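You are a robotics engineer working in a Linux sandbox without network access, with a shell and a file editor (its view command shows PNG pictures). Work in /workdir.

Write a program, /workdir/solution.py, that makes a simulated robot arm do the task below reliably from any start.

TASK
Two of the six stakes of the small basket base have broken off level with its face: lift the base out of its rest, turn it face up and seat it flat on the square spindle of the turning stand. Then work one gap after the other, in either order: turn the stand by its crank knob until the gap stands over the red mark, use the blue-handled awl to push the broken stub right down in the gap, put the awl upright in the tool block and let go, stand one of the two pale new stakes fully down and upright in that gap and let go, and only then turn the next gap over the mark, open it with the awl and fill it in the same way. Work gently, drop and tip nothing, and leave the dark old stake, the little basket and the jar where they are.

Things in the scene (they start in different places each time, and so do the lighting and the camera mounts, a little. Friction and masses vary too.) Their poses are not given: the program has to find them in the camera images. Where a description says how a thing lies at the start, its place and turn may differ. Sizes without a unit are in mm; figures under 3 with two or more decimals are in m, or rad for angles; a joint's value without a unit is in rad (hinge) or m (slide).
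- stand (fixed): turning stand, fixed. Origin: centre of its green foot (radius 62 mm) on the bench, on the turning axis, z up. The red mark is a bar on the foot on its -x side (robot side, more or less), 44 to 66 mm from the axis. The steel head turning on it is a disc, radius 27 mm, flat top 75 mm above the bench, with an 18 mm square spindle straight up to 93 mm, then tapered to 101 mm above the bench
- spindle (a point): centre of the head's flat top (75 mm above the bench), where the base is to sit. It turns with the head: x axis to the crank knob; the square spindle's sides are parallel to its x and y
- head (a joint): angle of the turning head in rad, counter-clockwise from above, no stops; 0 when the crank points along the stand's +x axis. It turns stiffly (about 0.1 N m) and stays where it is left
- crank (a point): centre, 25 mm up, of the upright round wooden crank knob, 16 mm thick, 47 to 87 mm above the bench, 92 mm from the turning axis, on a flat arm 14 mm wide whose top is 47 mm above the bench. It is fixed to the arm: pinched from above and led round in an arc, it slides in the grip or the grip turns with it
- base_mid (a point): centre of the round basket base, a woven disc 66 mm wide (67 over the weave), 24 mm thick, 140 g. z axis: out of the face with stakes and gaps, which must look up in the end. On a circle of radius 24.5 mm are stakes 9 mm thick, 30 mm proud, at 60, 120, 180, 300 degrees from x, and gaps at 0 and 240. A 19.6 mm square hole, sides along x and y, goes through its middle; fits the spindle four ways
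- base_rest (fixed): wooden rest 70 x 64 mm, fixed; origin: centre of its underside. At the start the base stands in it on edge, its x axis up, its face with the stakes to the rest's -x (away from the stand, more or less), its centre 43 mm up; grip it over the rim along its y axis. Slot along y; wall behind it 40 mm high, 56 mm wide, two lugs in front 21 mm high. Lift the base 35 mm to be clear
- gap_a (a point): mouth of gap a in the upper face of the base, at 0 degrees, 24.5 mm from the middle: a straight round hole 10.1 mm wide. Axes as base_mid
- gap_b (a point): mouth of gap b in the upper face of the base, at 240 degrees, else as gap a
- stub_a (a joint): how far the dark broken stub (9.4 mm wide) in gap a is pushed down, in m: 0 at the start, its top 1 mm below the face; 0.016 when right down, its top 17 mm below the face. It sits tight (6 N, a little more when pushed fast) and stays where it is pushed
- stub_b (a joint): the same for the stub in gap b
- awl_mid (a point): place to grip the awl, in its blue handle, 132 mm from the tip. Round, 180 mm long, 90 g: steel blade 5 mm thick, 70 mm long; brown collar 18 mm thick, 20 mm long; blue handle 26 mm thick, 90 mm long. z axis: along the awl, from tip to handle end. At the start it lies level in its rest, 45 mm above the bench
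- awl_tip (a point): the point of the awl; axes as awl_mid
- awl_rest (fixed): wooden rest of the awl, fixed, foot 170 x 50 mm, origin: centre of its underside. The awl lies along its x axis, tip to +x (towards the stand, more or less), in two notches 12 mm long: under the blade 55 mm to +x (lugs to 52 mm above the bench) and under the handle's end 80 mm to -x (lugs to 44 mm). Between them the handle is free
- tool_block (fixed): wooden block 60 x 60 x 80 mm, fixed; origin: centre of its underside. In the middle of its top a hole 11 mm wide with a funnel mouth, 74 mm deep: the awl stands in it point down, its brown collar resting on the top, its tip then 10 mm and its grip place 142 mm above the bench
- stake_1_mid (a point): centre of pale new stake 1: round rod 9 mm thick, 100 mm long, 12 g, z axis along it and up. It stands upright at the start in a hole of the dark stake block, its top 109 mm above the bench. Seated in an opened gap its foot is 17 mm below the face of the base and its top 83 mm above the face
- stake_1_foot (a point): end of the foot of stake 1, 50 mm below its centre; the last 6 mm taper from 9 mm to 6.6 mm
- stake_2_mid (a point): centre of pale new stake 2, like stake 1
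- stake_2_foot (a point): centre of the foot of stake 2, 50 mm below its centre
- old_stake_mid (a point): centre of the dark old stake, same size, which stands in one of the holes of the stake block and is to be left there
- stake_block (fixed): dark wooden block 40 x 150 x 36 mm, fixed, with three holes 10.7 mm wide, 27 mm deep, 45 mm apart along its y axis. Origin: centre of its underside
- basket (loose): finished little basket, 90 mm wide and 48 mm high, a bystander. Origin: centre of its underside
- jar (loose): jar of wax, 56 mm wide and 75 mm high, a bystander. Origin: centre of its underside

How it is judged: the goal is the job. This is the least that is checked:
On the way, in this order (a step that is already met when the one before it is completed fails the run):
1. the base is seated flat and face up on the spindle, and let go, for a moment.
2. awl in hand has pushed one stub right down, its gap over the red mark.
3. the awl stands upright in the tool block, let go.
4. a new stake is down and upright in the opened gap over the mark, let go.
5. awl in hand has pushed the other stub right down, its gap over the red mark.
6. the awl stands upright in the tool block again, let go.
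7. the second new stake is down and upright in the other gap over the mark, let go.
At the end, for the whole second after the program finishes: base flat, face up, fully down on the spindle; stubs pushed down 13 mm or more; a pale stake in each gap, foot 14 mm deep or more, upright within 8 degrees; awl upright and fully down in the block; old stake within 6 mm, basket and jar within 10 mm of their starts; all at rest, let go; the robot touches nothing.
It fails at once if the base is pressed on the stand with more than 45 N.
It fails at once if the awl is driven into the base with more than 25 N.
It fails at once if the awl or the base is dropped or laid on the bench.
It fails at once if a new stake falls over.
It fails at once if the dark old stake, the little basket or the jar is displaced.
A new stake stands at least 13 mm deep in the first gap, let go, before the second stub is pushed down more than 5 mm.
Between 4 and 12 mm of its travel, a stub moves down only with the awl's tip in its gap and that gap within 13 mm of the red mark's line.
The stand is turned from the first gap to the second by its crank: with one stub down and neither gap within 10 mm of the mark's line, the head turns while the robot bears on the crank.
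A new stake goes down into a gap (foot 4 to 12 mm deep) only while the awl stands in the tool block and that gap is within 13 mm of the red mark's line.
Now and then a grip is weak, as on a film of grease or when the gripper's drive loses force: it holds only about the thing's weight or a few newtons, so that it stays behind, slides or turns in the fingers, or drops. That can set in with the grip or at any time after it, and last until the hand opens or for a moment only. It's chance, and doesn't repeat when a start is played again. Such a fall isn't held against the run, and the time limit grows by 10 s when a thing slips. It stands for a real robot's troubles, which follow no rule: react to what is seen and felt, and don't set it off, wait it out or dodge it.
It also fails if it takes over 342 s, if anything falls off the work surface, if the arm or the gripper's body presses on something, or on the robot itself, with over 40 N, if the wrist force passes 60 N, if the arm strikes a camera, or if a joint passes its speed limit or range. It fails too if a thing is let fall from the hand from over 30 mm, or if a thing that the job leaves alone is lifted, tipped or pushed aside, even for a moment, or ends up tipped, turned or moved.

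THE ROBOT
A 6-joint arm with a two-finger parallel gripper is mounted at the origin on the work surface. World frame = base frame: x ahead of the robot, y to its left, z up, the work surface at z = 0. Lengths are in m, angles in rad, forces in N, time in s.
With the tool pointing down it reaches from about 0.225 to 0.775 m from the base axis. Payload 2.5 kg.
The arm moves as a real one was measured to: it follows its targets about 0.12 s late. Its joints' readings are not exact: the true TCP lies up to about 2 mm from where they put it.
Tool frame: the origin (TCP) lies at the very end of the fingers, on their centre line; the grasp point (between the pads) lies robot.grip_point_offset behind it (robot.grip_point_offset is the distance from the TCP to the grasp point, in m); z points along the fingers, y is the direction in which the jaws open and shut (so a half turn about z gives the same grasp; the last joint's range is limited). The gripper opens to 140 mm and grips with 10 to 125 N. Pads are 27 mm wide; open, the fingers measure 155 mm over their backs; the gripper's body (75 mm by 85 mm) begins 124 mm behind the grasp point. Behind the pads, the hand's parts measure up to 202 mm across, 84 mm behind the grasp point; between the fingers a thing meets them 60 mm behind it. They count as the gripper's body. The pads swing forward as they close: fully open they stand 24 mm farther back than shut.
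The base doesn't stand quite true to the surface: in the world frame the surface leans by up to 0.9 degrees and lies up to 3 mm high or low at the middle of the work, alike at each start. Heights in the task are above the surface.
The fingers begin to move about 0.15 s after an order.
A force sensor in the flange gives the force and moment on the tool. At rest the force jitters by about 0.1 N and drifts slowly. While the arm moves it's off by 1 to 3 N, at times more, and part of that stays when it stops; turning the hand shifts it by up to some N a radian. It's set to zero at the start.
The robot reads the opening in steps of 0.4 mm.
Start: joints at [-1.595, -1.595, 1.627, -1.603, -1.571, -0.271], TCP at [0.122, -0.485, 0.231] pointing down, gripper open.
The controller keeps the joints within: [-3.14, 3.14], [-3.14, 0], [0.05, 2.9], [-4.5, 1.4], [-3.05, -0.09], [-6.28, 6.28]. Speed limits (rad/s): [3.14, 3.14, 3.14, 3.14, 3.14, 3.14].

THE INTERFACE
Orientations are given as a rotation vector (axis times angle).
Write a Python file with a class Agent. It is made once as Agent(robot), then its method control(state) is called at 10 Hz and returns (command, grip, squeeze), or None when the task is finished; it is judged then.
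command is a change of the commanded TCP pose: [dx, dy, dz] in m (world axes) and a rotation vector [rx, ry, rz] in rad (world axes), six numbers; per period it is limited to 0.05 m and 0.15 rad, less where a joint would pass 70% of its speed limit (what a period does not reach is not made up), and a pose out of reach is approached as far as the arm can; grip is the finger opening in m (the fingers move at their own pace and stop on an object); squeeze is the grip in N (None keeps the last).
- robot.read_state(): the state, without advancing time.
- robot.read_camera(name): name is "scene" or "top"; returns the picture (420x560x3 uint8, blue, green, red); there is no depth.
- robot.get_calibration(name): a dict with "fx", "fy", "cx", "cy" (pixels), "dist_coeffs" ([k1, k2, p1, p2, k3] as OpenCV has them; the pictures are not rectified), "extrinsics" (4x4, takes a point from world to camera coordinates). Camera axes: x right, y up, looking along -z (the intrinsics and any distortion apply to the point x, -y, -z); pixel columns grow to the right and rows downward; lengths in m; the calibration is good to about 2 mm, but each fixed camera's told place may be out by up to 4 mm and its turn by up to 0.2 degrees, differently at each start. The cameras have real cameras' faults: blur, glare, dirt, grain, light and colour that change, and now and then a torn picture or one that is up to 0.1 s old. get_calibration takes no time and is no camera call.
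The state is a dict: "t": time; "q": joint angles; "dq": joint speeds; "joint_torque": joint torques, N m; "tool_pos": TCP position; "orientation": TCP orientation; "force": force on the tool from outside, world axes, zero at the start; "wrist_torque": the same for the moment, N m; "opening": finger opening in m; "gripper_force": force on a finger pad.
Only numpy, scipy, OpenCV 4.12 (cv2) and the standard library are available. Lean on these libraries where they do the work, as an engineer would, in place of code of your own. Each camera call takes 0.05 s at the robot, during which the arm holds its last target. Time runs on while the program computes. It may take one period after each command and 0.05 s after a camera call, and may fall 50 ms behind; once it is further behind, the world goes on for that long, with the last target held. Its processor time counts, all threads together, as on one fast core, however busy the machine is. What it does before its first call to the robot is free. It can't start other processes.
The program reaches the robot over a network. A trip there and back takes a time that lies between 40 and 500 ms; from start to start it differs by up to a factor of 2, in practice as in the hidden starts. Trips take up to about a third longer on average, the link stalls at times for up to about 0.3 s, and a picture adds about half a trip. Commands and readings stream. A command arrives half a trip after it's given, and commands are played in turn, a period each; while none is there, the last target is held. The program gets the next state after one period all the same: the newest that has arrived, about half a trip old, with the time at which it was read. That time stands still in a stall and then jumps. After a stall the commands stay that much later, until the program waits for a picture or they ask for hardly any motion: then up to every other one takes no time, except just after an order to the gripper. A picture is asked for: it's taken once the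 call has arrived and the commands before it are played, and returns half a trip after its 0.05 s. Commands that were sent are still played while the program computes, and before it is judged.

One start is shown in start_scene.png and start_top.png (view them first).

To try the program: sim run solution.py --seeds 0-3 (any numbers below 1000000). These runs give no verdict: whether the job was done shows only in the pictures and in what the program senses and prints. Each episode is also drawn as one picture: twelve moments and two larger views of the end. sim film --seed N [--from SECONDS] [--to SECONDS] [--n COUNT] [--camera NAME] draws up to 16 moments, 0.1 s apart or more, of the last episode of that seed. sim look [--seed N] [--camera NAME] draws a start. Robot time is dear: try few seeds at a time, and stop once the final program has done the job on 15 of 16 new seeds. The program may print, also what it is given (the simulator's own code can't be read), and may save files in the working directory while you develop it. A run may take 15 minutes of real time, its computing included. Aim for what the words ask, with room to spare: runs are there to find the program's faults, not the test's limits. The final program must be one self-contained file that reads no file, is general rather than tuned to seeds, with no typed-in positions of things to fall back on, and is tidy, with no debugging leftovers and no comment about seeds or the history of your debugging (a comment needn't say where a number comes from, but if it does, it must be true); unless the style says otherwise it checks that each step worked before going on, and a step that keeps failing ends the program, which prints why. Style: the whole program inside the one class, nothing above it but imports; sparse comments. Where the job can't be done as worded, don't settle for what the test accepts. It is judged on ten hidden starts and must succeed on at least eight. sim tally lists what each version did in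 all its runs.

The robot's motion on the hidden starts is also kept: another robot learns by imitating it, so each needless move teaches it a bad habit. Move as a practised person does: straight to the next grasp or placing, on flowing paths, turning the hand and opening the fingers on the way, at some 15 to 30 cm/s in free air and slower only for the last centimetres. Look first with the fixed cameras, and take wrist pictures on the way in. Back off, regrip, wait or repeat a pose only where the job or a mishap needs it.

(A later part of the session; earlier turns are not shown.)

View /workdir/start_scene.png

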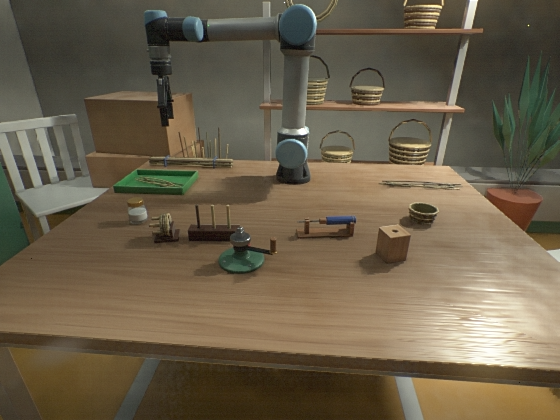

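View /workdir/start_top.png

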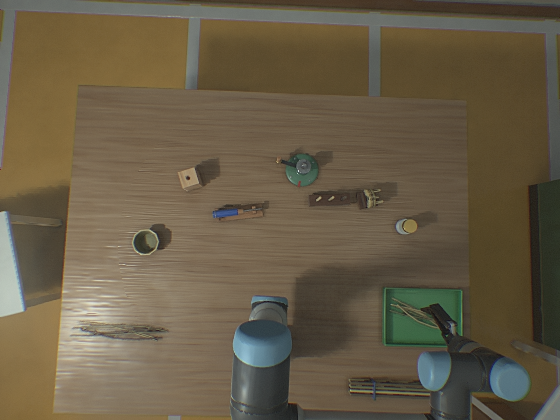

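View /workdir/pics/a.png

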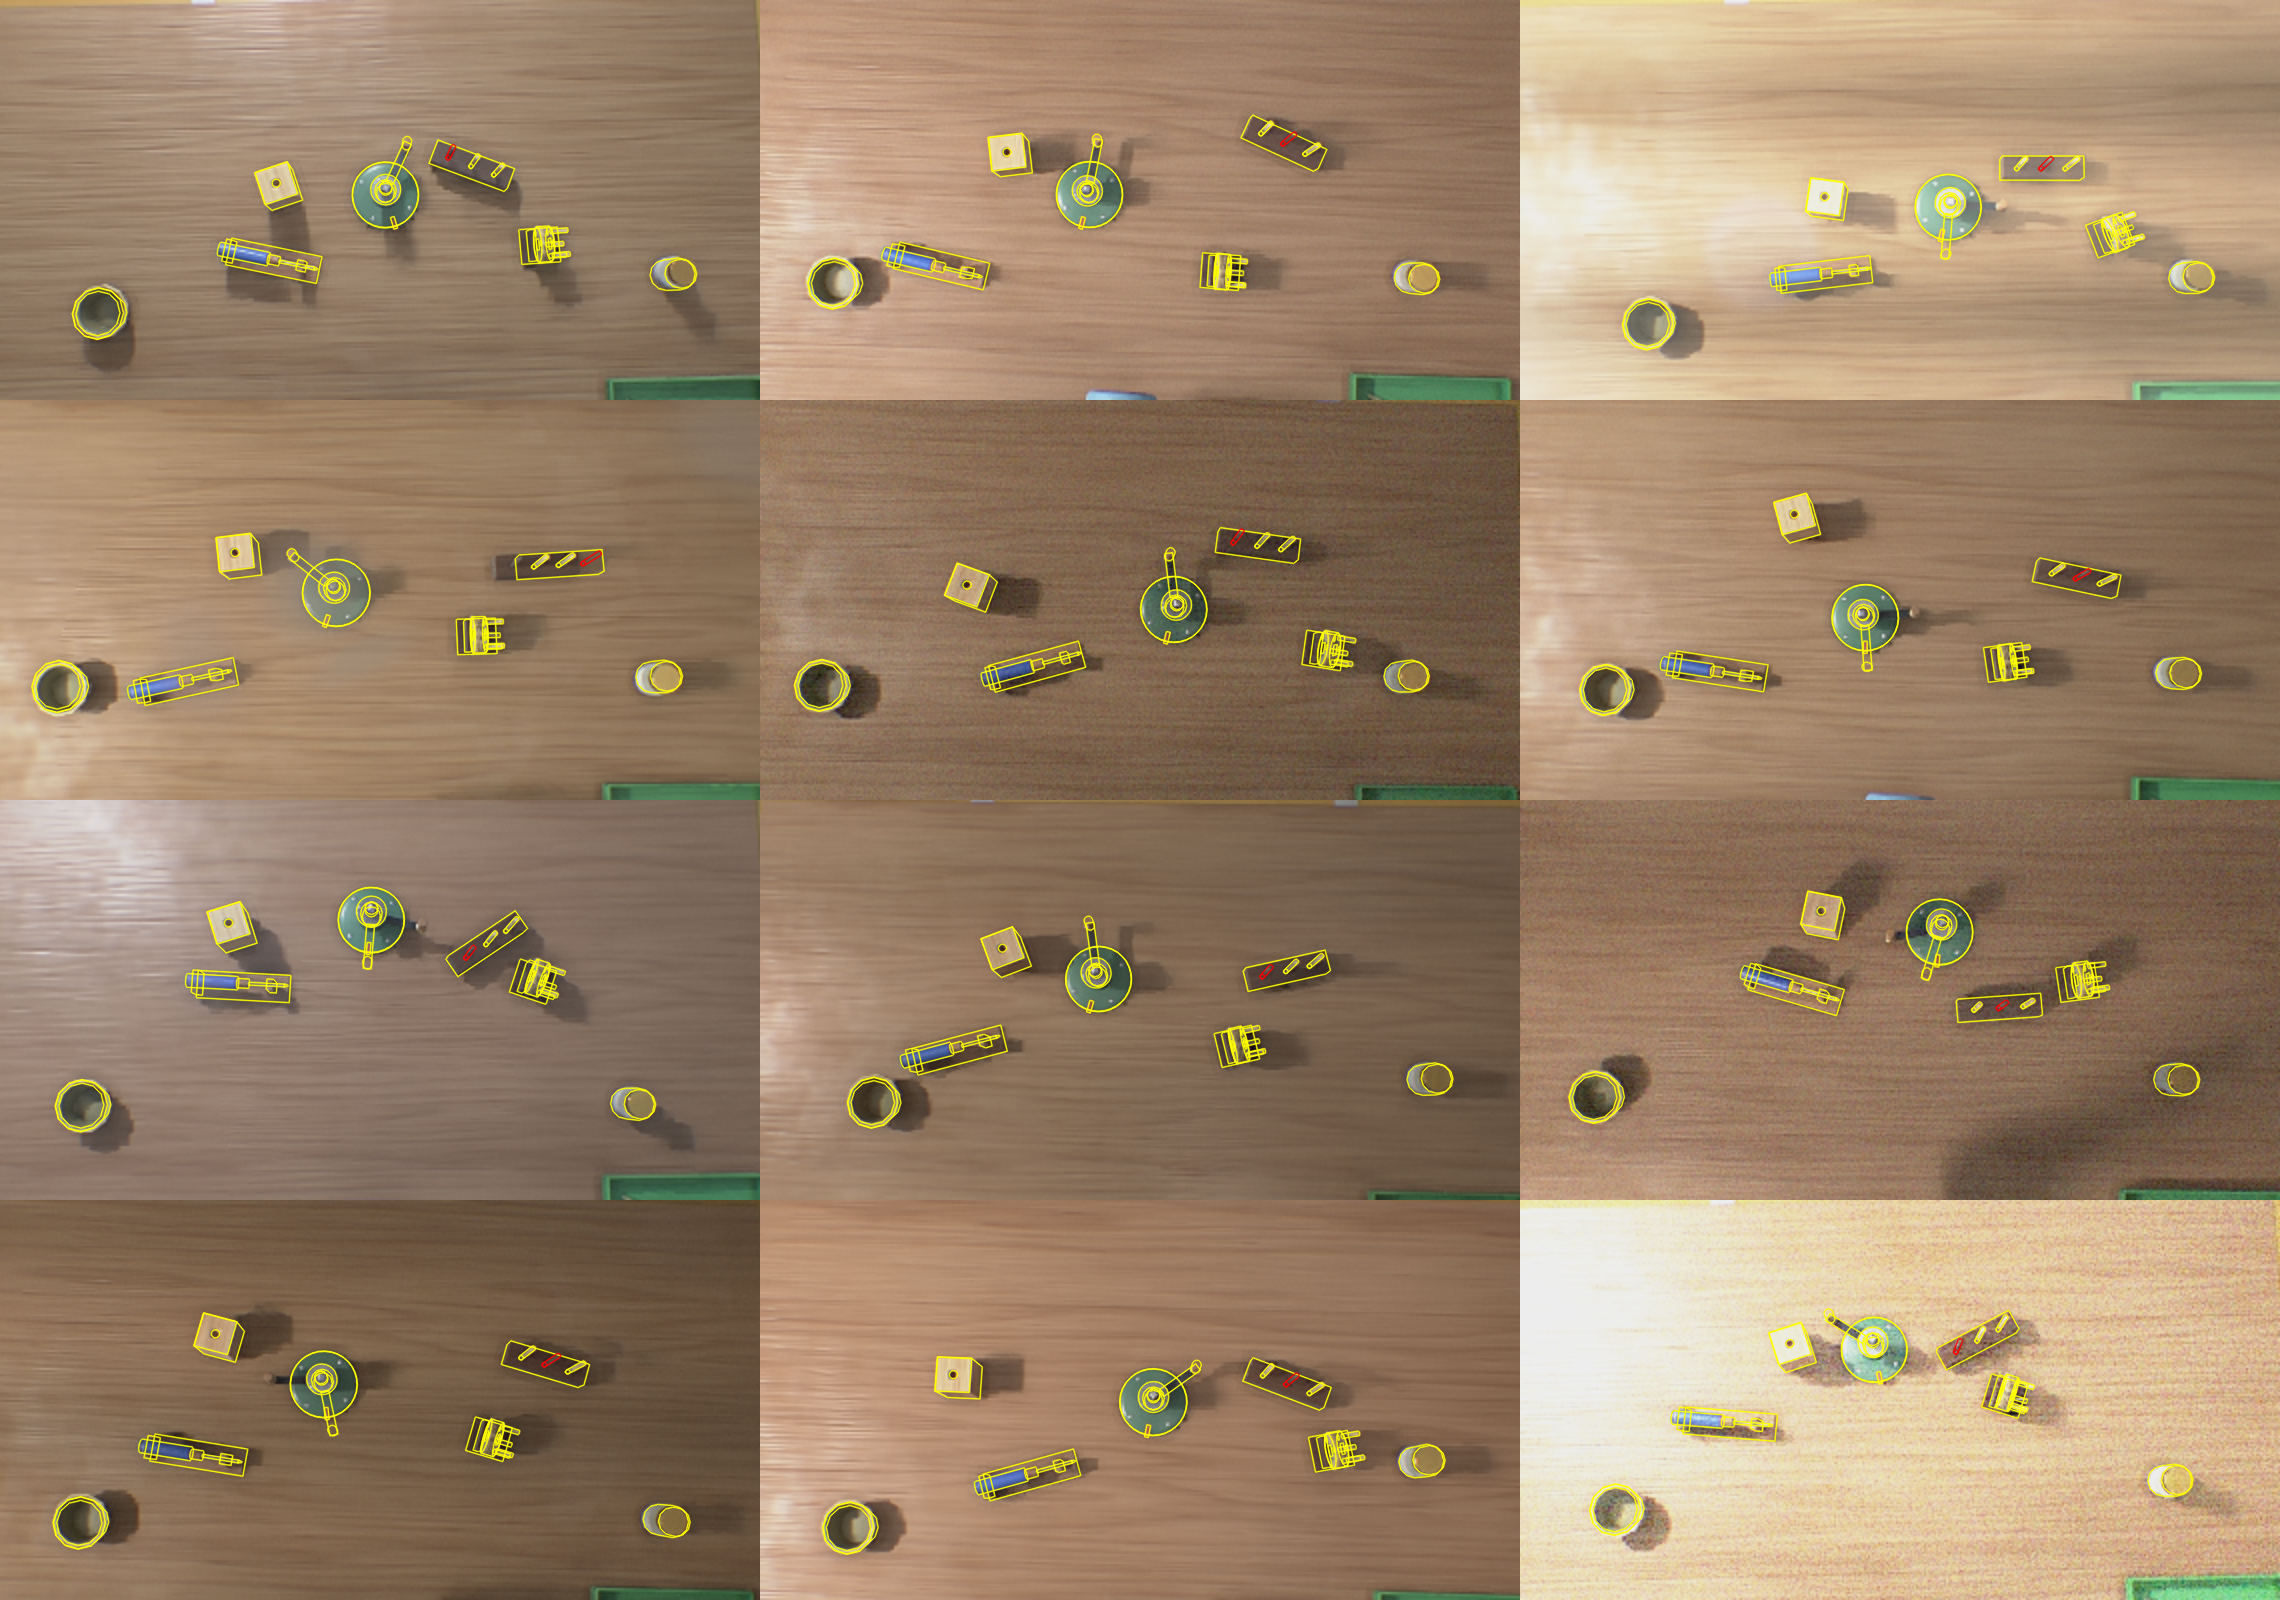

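```bash
cd /workdir; python3 - <<'E'
s=open('solution.py').read()
a=s.index("    def survey(self):"); b=s.index("        fitted = (")
s=s[:a]+'''    def survey(self):
        """Finds every thing in both cameras and brings the cameras into agreement."""
        pics = self.pictures(("top", "scene"), 3)
        feats = {name: self.features(pic) for name, pic in pics.items()}
        free = {name: feat.copy() for name, feat in feats.items()}
        kinds = dict(
            stand=([self.stand_parts()], [0], 10),
            awl_rest=([self.parts("awl_rest") + self.put(self.awl_in_rest(), self.parts("awl"))], range(0, 360, 20), 45),
            basket=([self.parts("basket")], [0], 40),
            jar=([self.parts("jar")], [0], 60),
            rack=([self.parts("rack") + self.rack_stakes(old) for old in range(3)], range(0, 180, 18), 36),
            rest=([self.parts("rest") + self.put(self.base_in_rest(), self.parts("base"))], range(0, 360, 20), 43),
            block=([self.parts("block")], range(0, 90, 23), 80))
        places, models, variant = {}, {}, {}
        for name, (variants, yaws, z) in kinds.items():
            towards = places["stand"][:2] if name in ("awl_rest", "rest") else None
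            score, places[name], variant[name] = self.search(free, variants, np.radians(yaws), z, towards)
            self.note("found", name, places[name], score)
            models[name] = lambda x, parts=variants[variant[name]]: self.put(self.flat(*x[:3]), parts)
            free["top"] *= 1 - self.mask(self.cams["top"], models[name](places[name]), (0, 0, 560, 420), 2)[..., None]
        old = variant["rack"]

        axis, circle = self.flat(*places["stand"][:2], 0), np.radians(np.arange(0, 360, 6))
        mark = circle[self.choose(feats, [self.put(axis, self.stand_parts(None, a)) for a in circle], ("top",))]
        crank = circle[self.choose(feats, [self.put(axis, self.stand_parts(a, mark)) for a in circle], ("top", "scene"))]
        places["stand"] = np.r_[places["stand"][:2], crank, mark]
        models["stand"] = lambda x: self.put(self.flat(*x[:2], 0), self.stand_parts(*x[2:]))

'''+s[b:]
a=s.index("    def match(self"); b=s.index("    def fit(self")
s=s[:a]+'''    def painted(self, cam, parts, window):
        palette = np.float32(np.vstack([(0, 0, 0), np.repeat(list(self.PAINT.values()), 6, 0)]))
        return cv2.resize(palette[self.draw(cam, parts, window, 2)], tuple(window[2:]), interpolation=cv2.INTER_AREA)

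    @staticmethod
    def unshade(feat):
        return feat - np.float32([0.7, 0, 0]) * cv2.blur(feat, (7, 7))

    def match(self, cam, feat, parts, reach):
        """Best likeness of the painted parts within `reach` pixels, and the shift that gives it."""
        x, y, w, h = window = self.window(cam, parts, 4)
        painted = self.painted(cam, parts, window)
        support = cv2.dilate(np.float32(painted.any(2)), np.ones((3, 3)))
        template = self.unshade(cv2.GaussianBlur(painted, (0, 0), 0.5)) * support[..., None]
        rx, ry = np.broadcast_to(reach, 2)
        x0, y0 = max(x - rx, 0), max(y - ry, 0)
        patch = self.unshade(feat[y0:y + h + ry, x0:x + w + rx])
        energy, own = cv2.matchTemplate((patch ** 2).sum(2), support, cv2.TM_CCORR), (template ** 2).sum() + 1e-3
        _, score, _, at = cv2.minMaxLoc(cv2.matchTemplate(patch, template, cv2.TM_CCORR) / np.sqrt(own * (energy + 0.1 * own)))
        return score, np.array([x0 + at[0] - x, y0 + at[1] - y], float)

    def choose(self, feats, options, names):
        """Index of the option that looks most like the pictures."""
        misfit = 0
        for name in names:
            cam = self.cams[name]
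            x, y, w, h = window = self.window(cam, sum(options, []), 3)
            dx, dy = self.match(cam, feats[name], options[0], 6)[1].astype(int)
            patch = self.unshade(feats[name][y + dy:y + dy + h, x + dx:x + dx + w]).ravel()
            looks = np.array([self.unshade(cv2.GaussianBlur(self.painted(cam, o, window), (0, 0), 0.7)).ravel() for o in options])
            usual = looks.mean(0)
            rest, own = patch - usual * (patch @ usual) / (usual @ usual), looks - usual
            misfit = misfit - own @ rest / (np.linalg.norm(own, axis=1) + 1e-6)
        return np.argmin(misfit)

    def search(self, feats, variants, yaws, z, towards=None):
        """Score, place (x, y, yaw) and variant that look most like the pictures, anywhere in reach."""
        def attempt(name, point, yaw, k, reach):
            score, shift = self.match(self.cams[name], feats[name], self.put(self.flat(*point[:2], yaw), variants[k]), reach)
            return score, self.slide(self.cams[name], point, shift), yaw, k

        def facing(point, yaw, least):
            return towards is None or np.cos(yaw - np.arctan2(*(towards - point[:2])[::-1])) > least
        rough, found = [], []
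        for y in (-420, -140, 140, 420):
            middle = np.array([530, y, z])
            tries = [attempt("top", middle, yaw, k, (42, 70)) for yaw in yaws for k in range(len(variants)) if facing(middle, yaw, -0.4)]
            rough += sorted((c for c in tries if facing(*c[1:3], 0)), key=lambda c: -c[0])[:3]
        for _, point, yaw, k in sorted(rough, key=lambda c: -c[0])[:8]:
            turns = (-0.13, 0, 0.13) if len(yaws) > 1 else (0,)
            score, point, yaw, k = max((attempt("top", point, yaw + d, k, 4) for d in turns), key=lambda c: c[0])
            found.append((score + 0.6 * attempt("scene", point, yaw, k, 6)[0], np.r_[point[:2], yaw], k))
        found.sort(key=lambda c: -c[0])
        self.note("second", [c[0] for c in found if np.linalg.norm(c[1][:2] - found[0][1][:2]) > 30][:1])
        return found[0]

'''+s[b:]
open('solution.py','w').write(s)
E
OMP_NUM_THREADS=1 python3 dev/off.py | grep data
cat > dev/dbg.py <<'E'


import pickle, time, os
np.set_printoptions(precision=2, suppress=True, linewidth=200)
_Base = Agent
class _Rec:
    def __init__(s, r): s.r = r; s.pics = []; s.grip_point_offset = r.grip_point_offset; s.a = None
    def get_calibration(s, n): return s.r.get_calibration(n)
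    def read_state(s): return s.r.read_state()
    def read_camera(s, n):
        im = s.r.read_camera(n); s.pics.append((len(s.a.log), n, im)); return im
class Agent(_Base):
    def __init__(s, robot):
        s.log = []; s.fits = []; s.notes = []; s.snaps = []
        r = _Rec(robot); r.a = s
        super().__init__(r); s.first = s.state
    def note(s, *a):
        s.notes.append((len(s.log), a))
        if a[0] not in ('second', 'found', 'align', 'fitted', 'travel') or (a[0] == 'travel' and a[1] > 0):
            print('%.1f' % s.state['t'], *[round(float(x), 2) if isinstance(x, (float, np.floating)) else x for x in a])
    def dbg(s, a, b): s.fits.append((len(s.log), a.copy(), b))
    def pictures(s, *a, **k):
        p = super().pictures(*a, **k)
        s.snaps.append((len(s.log), p, {k: pickle.loads(pickle.dumps(v)) for k, v in s.__dict__.items() if k in ('cams', 'things', 'goal', 'offset', 'held', 'in_hand', 'width', 'opening', 'crank', 'mark', 'state')}))
        return p
    def control(s, st):
        try: r = super().control(st)
        except Exception:
            import traceback; print(traceback.format_exc()); r = None
        s.log.append((st, s.goal.copy(), s.felt(), s.opening, s.held))
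        if r is None or len(s.log) % 100 == 0 or (s.notes and s.notes[-1][0] == len(s.log) - 1 and False):
            if not hasattr(s, 'fn'): s.fn = '/workdir/runs/r_%d.pkl' % (abs(s.robot.get_calibration('top')['extrinsics'][2, 3]) * 1e6 % 1e5); print(s.fn)
            if r is None:
                for n in ('top', 'scene'): s.robot.read_camera(n)
            d = dict(log=s.log, notes=s.notes, cal={n: s.robot.get_calibration(n) for n in ('top', 'scene')}, state=s.first)
            if r is None: d.update(pics=s.robot.pics, fits=s.fits, snaps=[(i, {n: np.uint8(p[n] + .5) for n in p}, v) for i, p, v in s.snaps])
            pickle.dump(d, open(s.fn, 'wb'))
        return r
E
cat > go.sh <<'E'
#!/bin/bash
cd /workdir; mkdir -p runs; cat solution.py dev/dbg.py > dev/run.py; sim run dev/run.py --seeds $1
E
chmod +x go.sh
```

View /workdir/pics/a.png

```text
data/s0_37089.pkl 2.52s stand 1.43/0.58 awl_rest 1.40/0.82 basket 1.19/0.49 jar 1.18/0.50 rack 0.81/0.47 rest 0.95/0.70 block 0.94/0.39
data/s10_70277.pkl 2.48s stand 1.40/0.97 awl_rest 1.36/0.98 basket 0.91/0.57 jar 1.24/0.36 rack 0.97/0.84 rest 0.89/0.60 block 1.27/0.55
data/s11_70733.pkl 2.44s stand 1.43/0.58 awl_rest 1.41/0.79 basket 1.07/0.60 jar 1.12/0.44 rack 0.92/0.68 rest 0.82/0.65 block 1.21/0.60
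data/s1_37103.pkl 2.43s stand 1.33/1.10 awl_rest 1.38/0.84 basket 0.91/0.68 jar 1.24/0.32 rack 0.92/0.82 rest 1.03/0.69 block 1.13/0.58
data/s2_58486.pkl 2.60s stand 1.40/0.86 awl_rest 1.41/0.82 basket 0.91/0.65 jar 1.24/0.48 rack 0.86/0.76 rest 0.81/0.52 block 0.88/0.56
data/s3_58515.pkl 2.58s stand 1.46/1.03 awl_rest 1.37/1.09 basket 0.81/0.60 jar 1.20/0.40 rack 0.72/0.72 rest 0.82/0.62 block 1.19/0.46
data/s4_58557.pkl 2.65s stand 1.46/0.76 awl_rest 1.33/0.68 basket 1.20/0.59 jar 1.08/0.51 rack 0.91/0.72 rest 0.94/0.70 block 0.99/0.49
data/s5_58724.pkl 2.54s stand 1.39/0.92 awl_rest 1.40/1.11 basket 0.70/0.57 jar 1.22/0.54 rack 0.95/0.70 rest 0.89/0.46 block 0.89/0.72
data/s6_64832.pkl 2.76s stand 1.41/0.48 awl_rest 1.33/0.69 basket 0.95/0.53 jar 1.12/0.30 rack 0.68/0.60 rest 0.85/0.62 block 1.02/0.46
data/s7_65152.pkl 2.62s stand 1.45/0.97 awl_rest 1.35/0.79 basket 0.83/0.56 jar 1.14/0.18 rack 0.75/0.66 rest 0.87/0.53 block 1.03/0.53
data/s8_65166.pkl 2.63s stand 1.47/0.58 awl_rest 1.45/0.81 basket 1.07/0.74 jar 1.28/0.49 rack 0.93/0.77 rest 0.75/0.51 block 1.16/0.45
data/s9_65404.pkl 2.55s stand 1.44/0.41 awl_rest 1.30/0.95 basket 0.89/0.32 jar 1.09/0.41 rack 0.56/0.47 rest 0.65/0.51 block 1.04/0.53
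```

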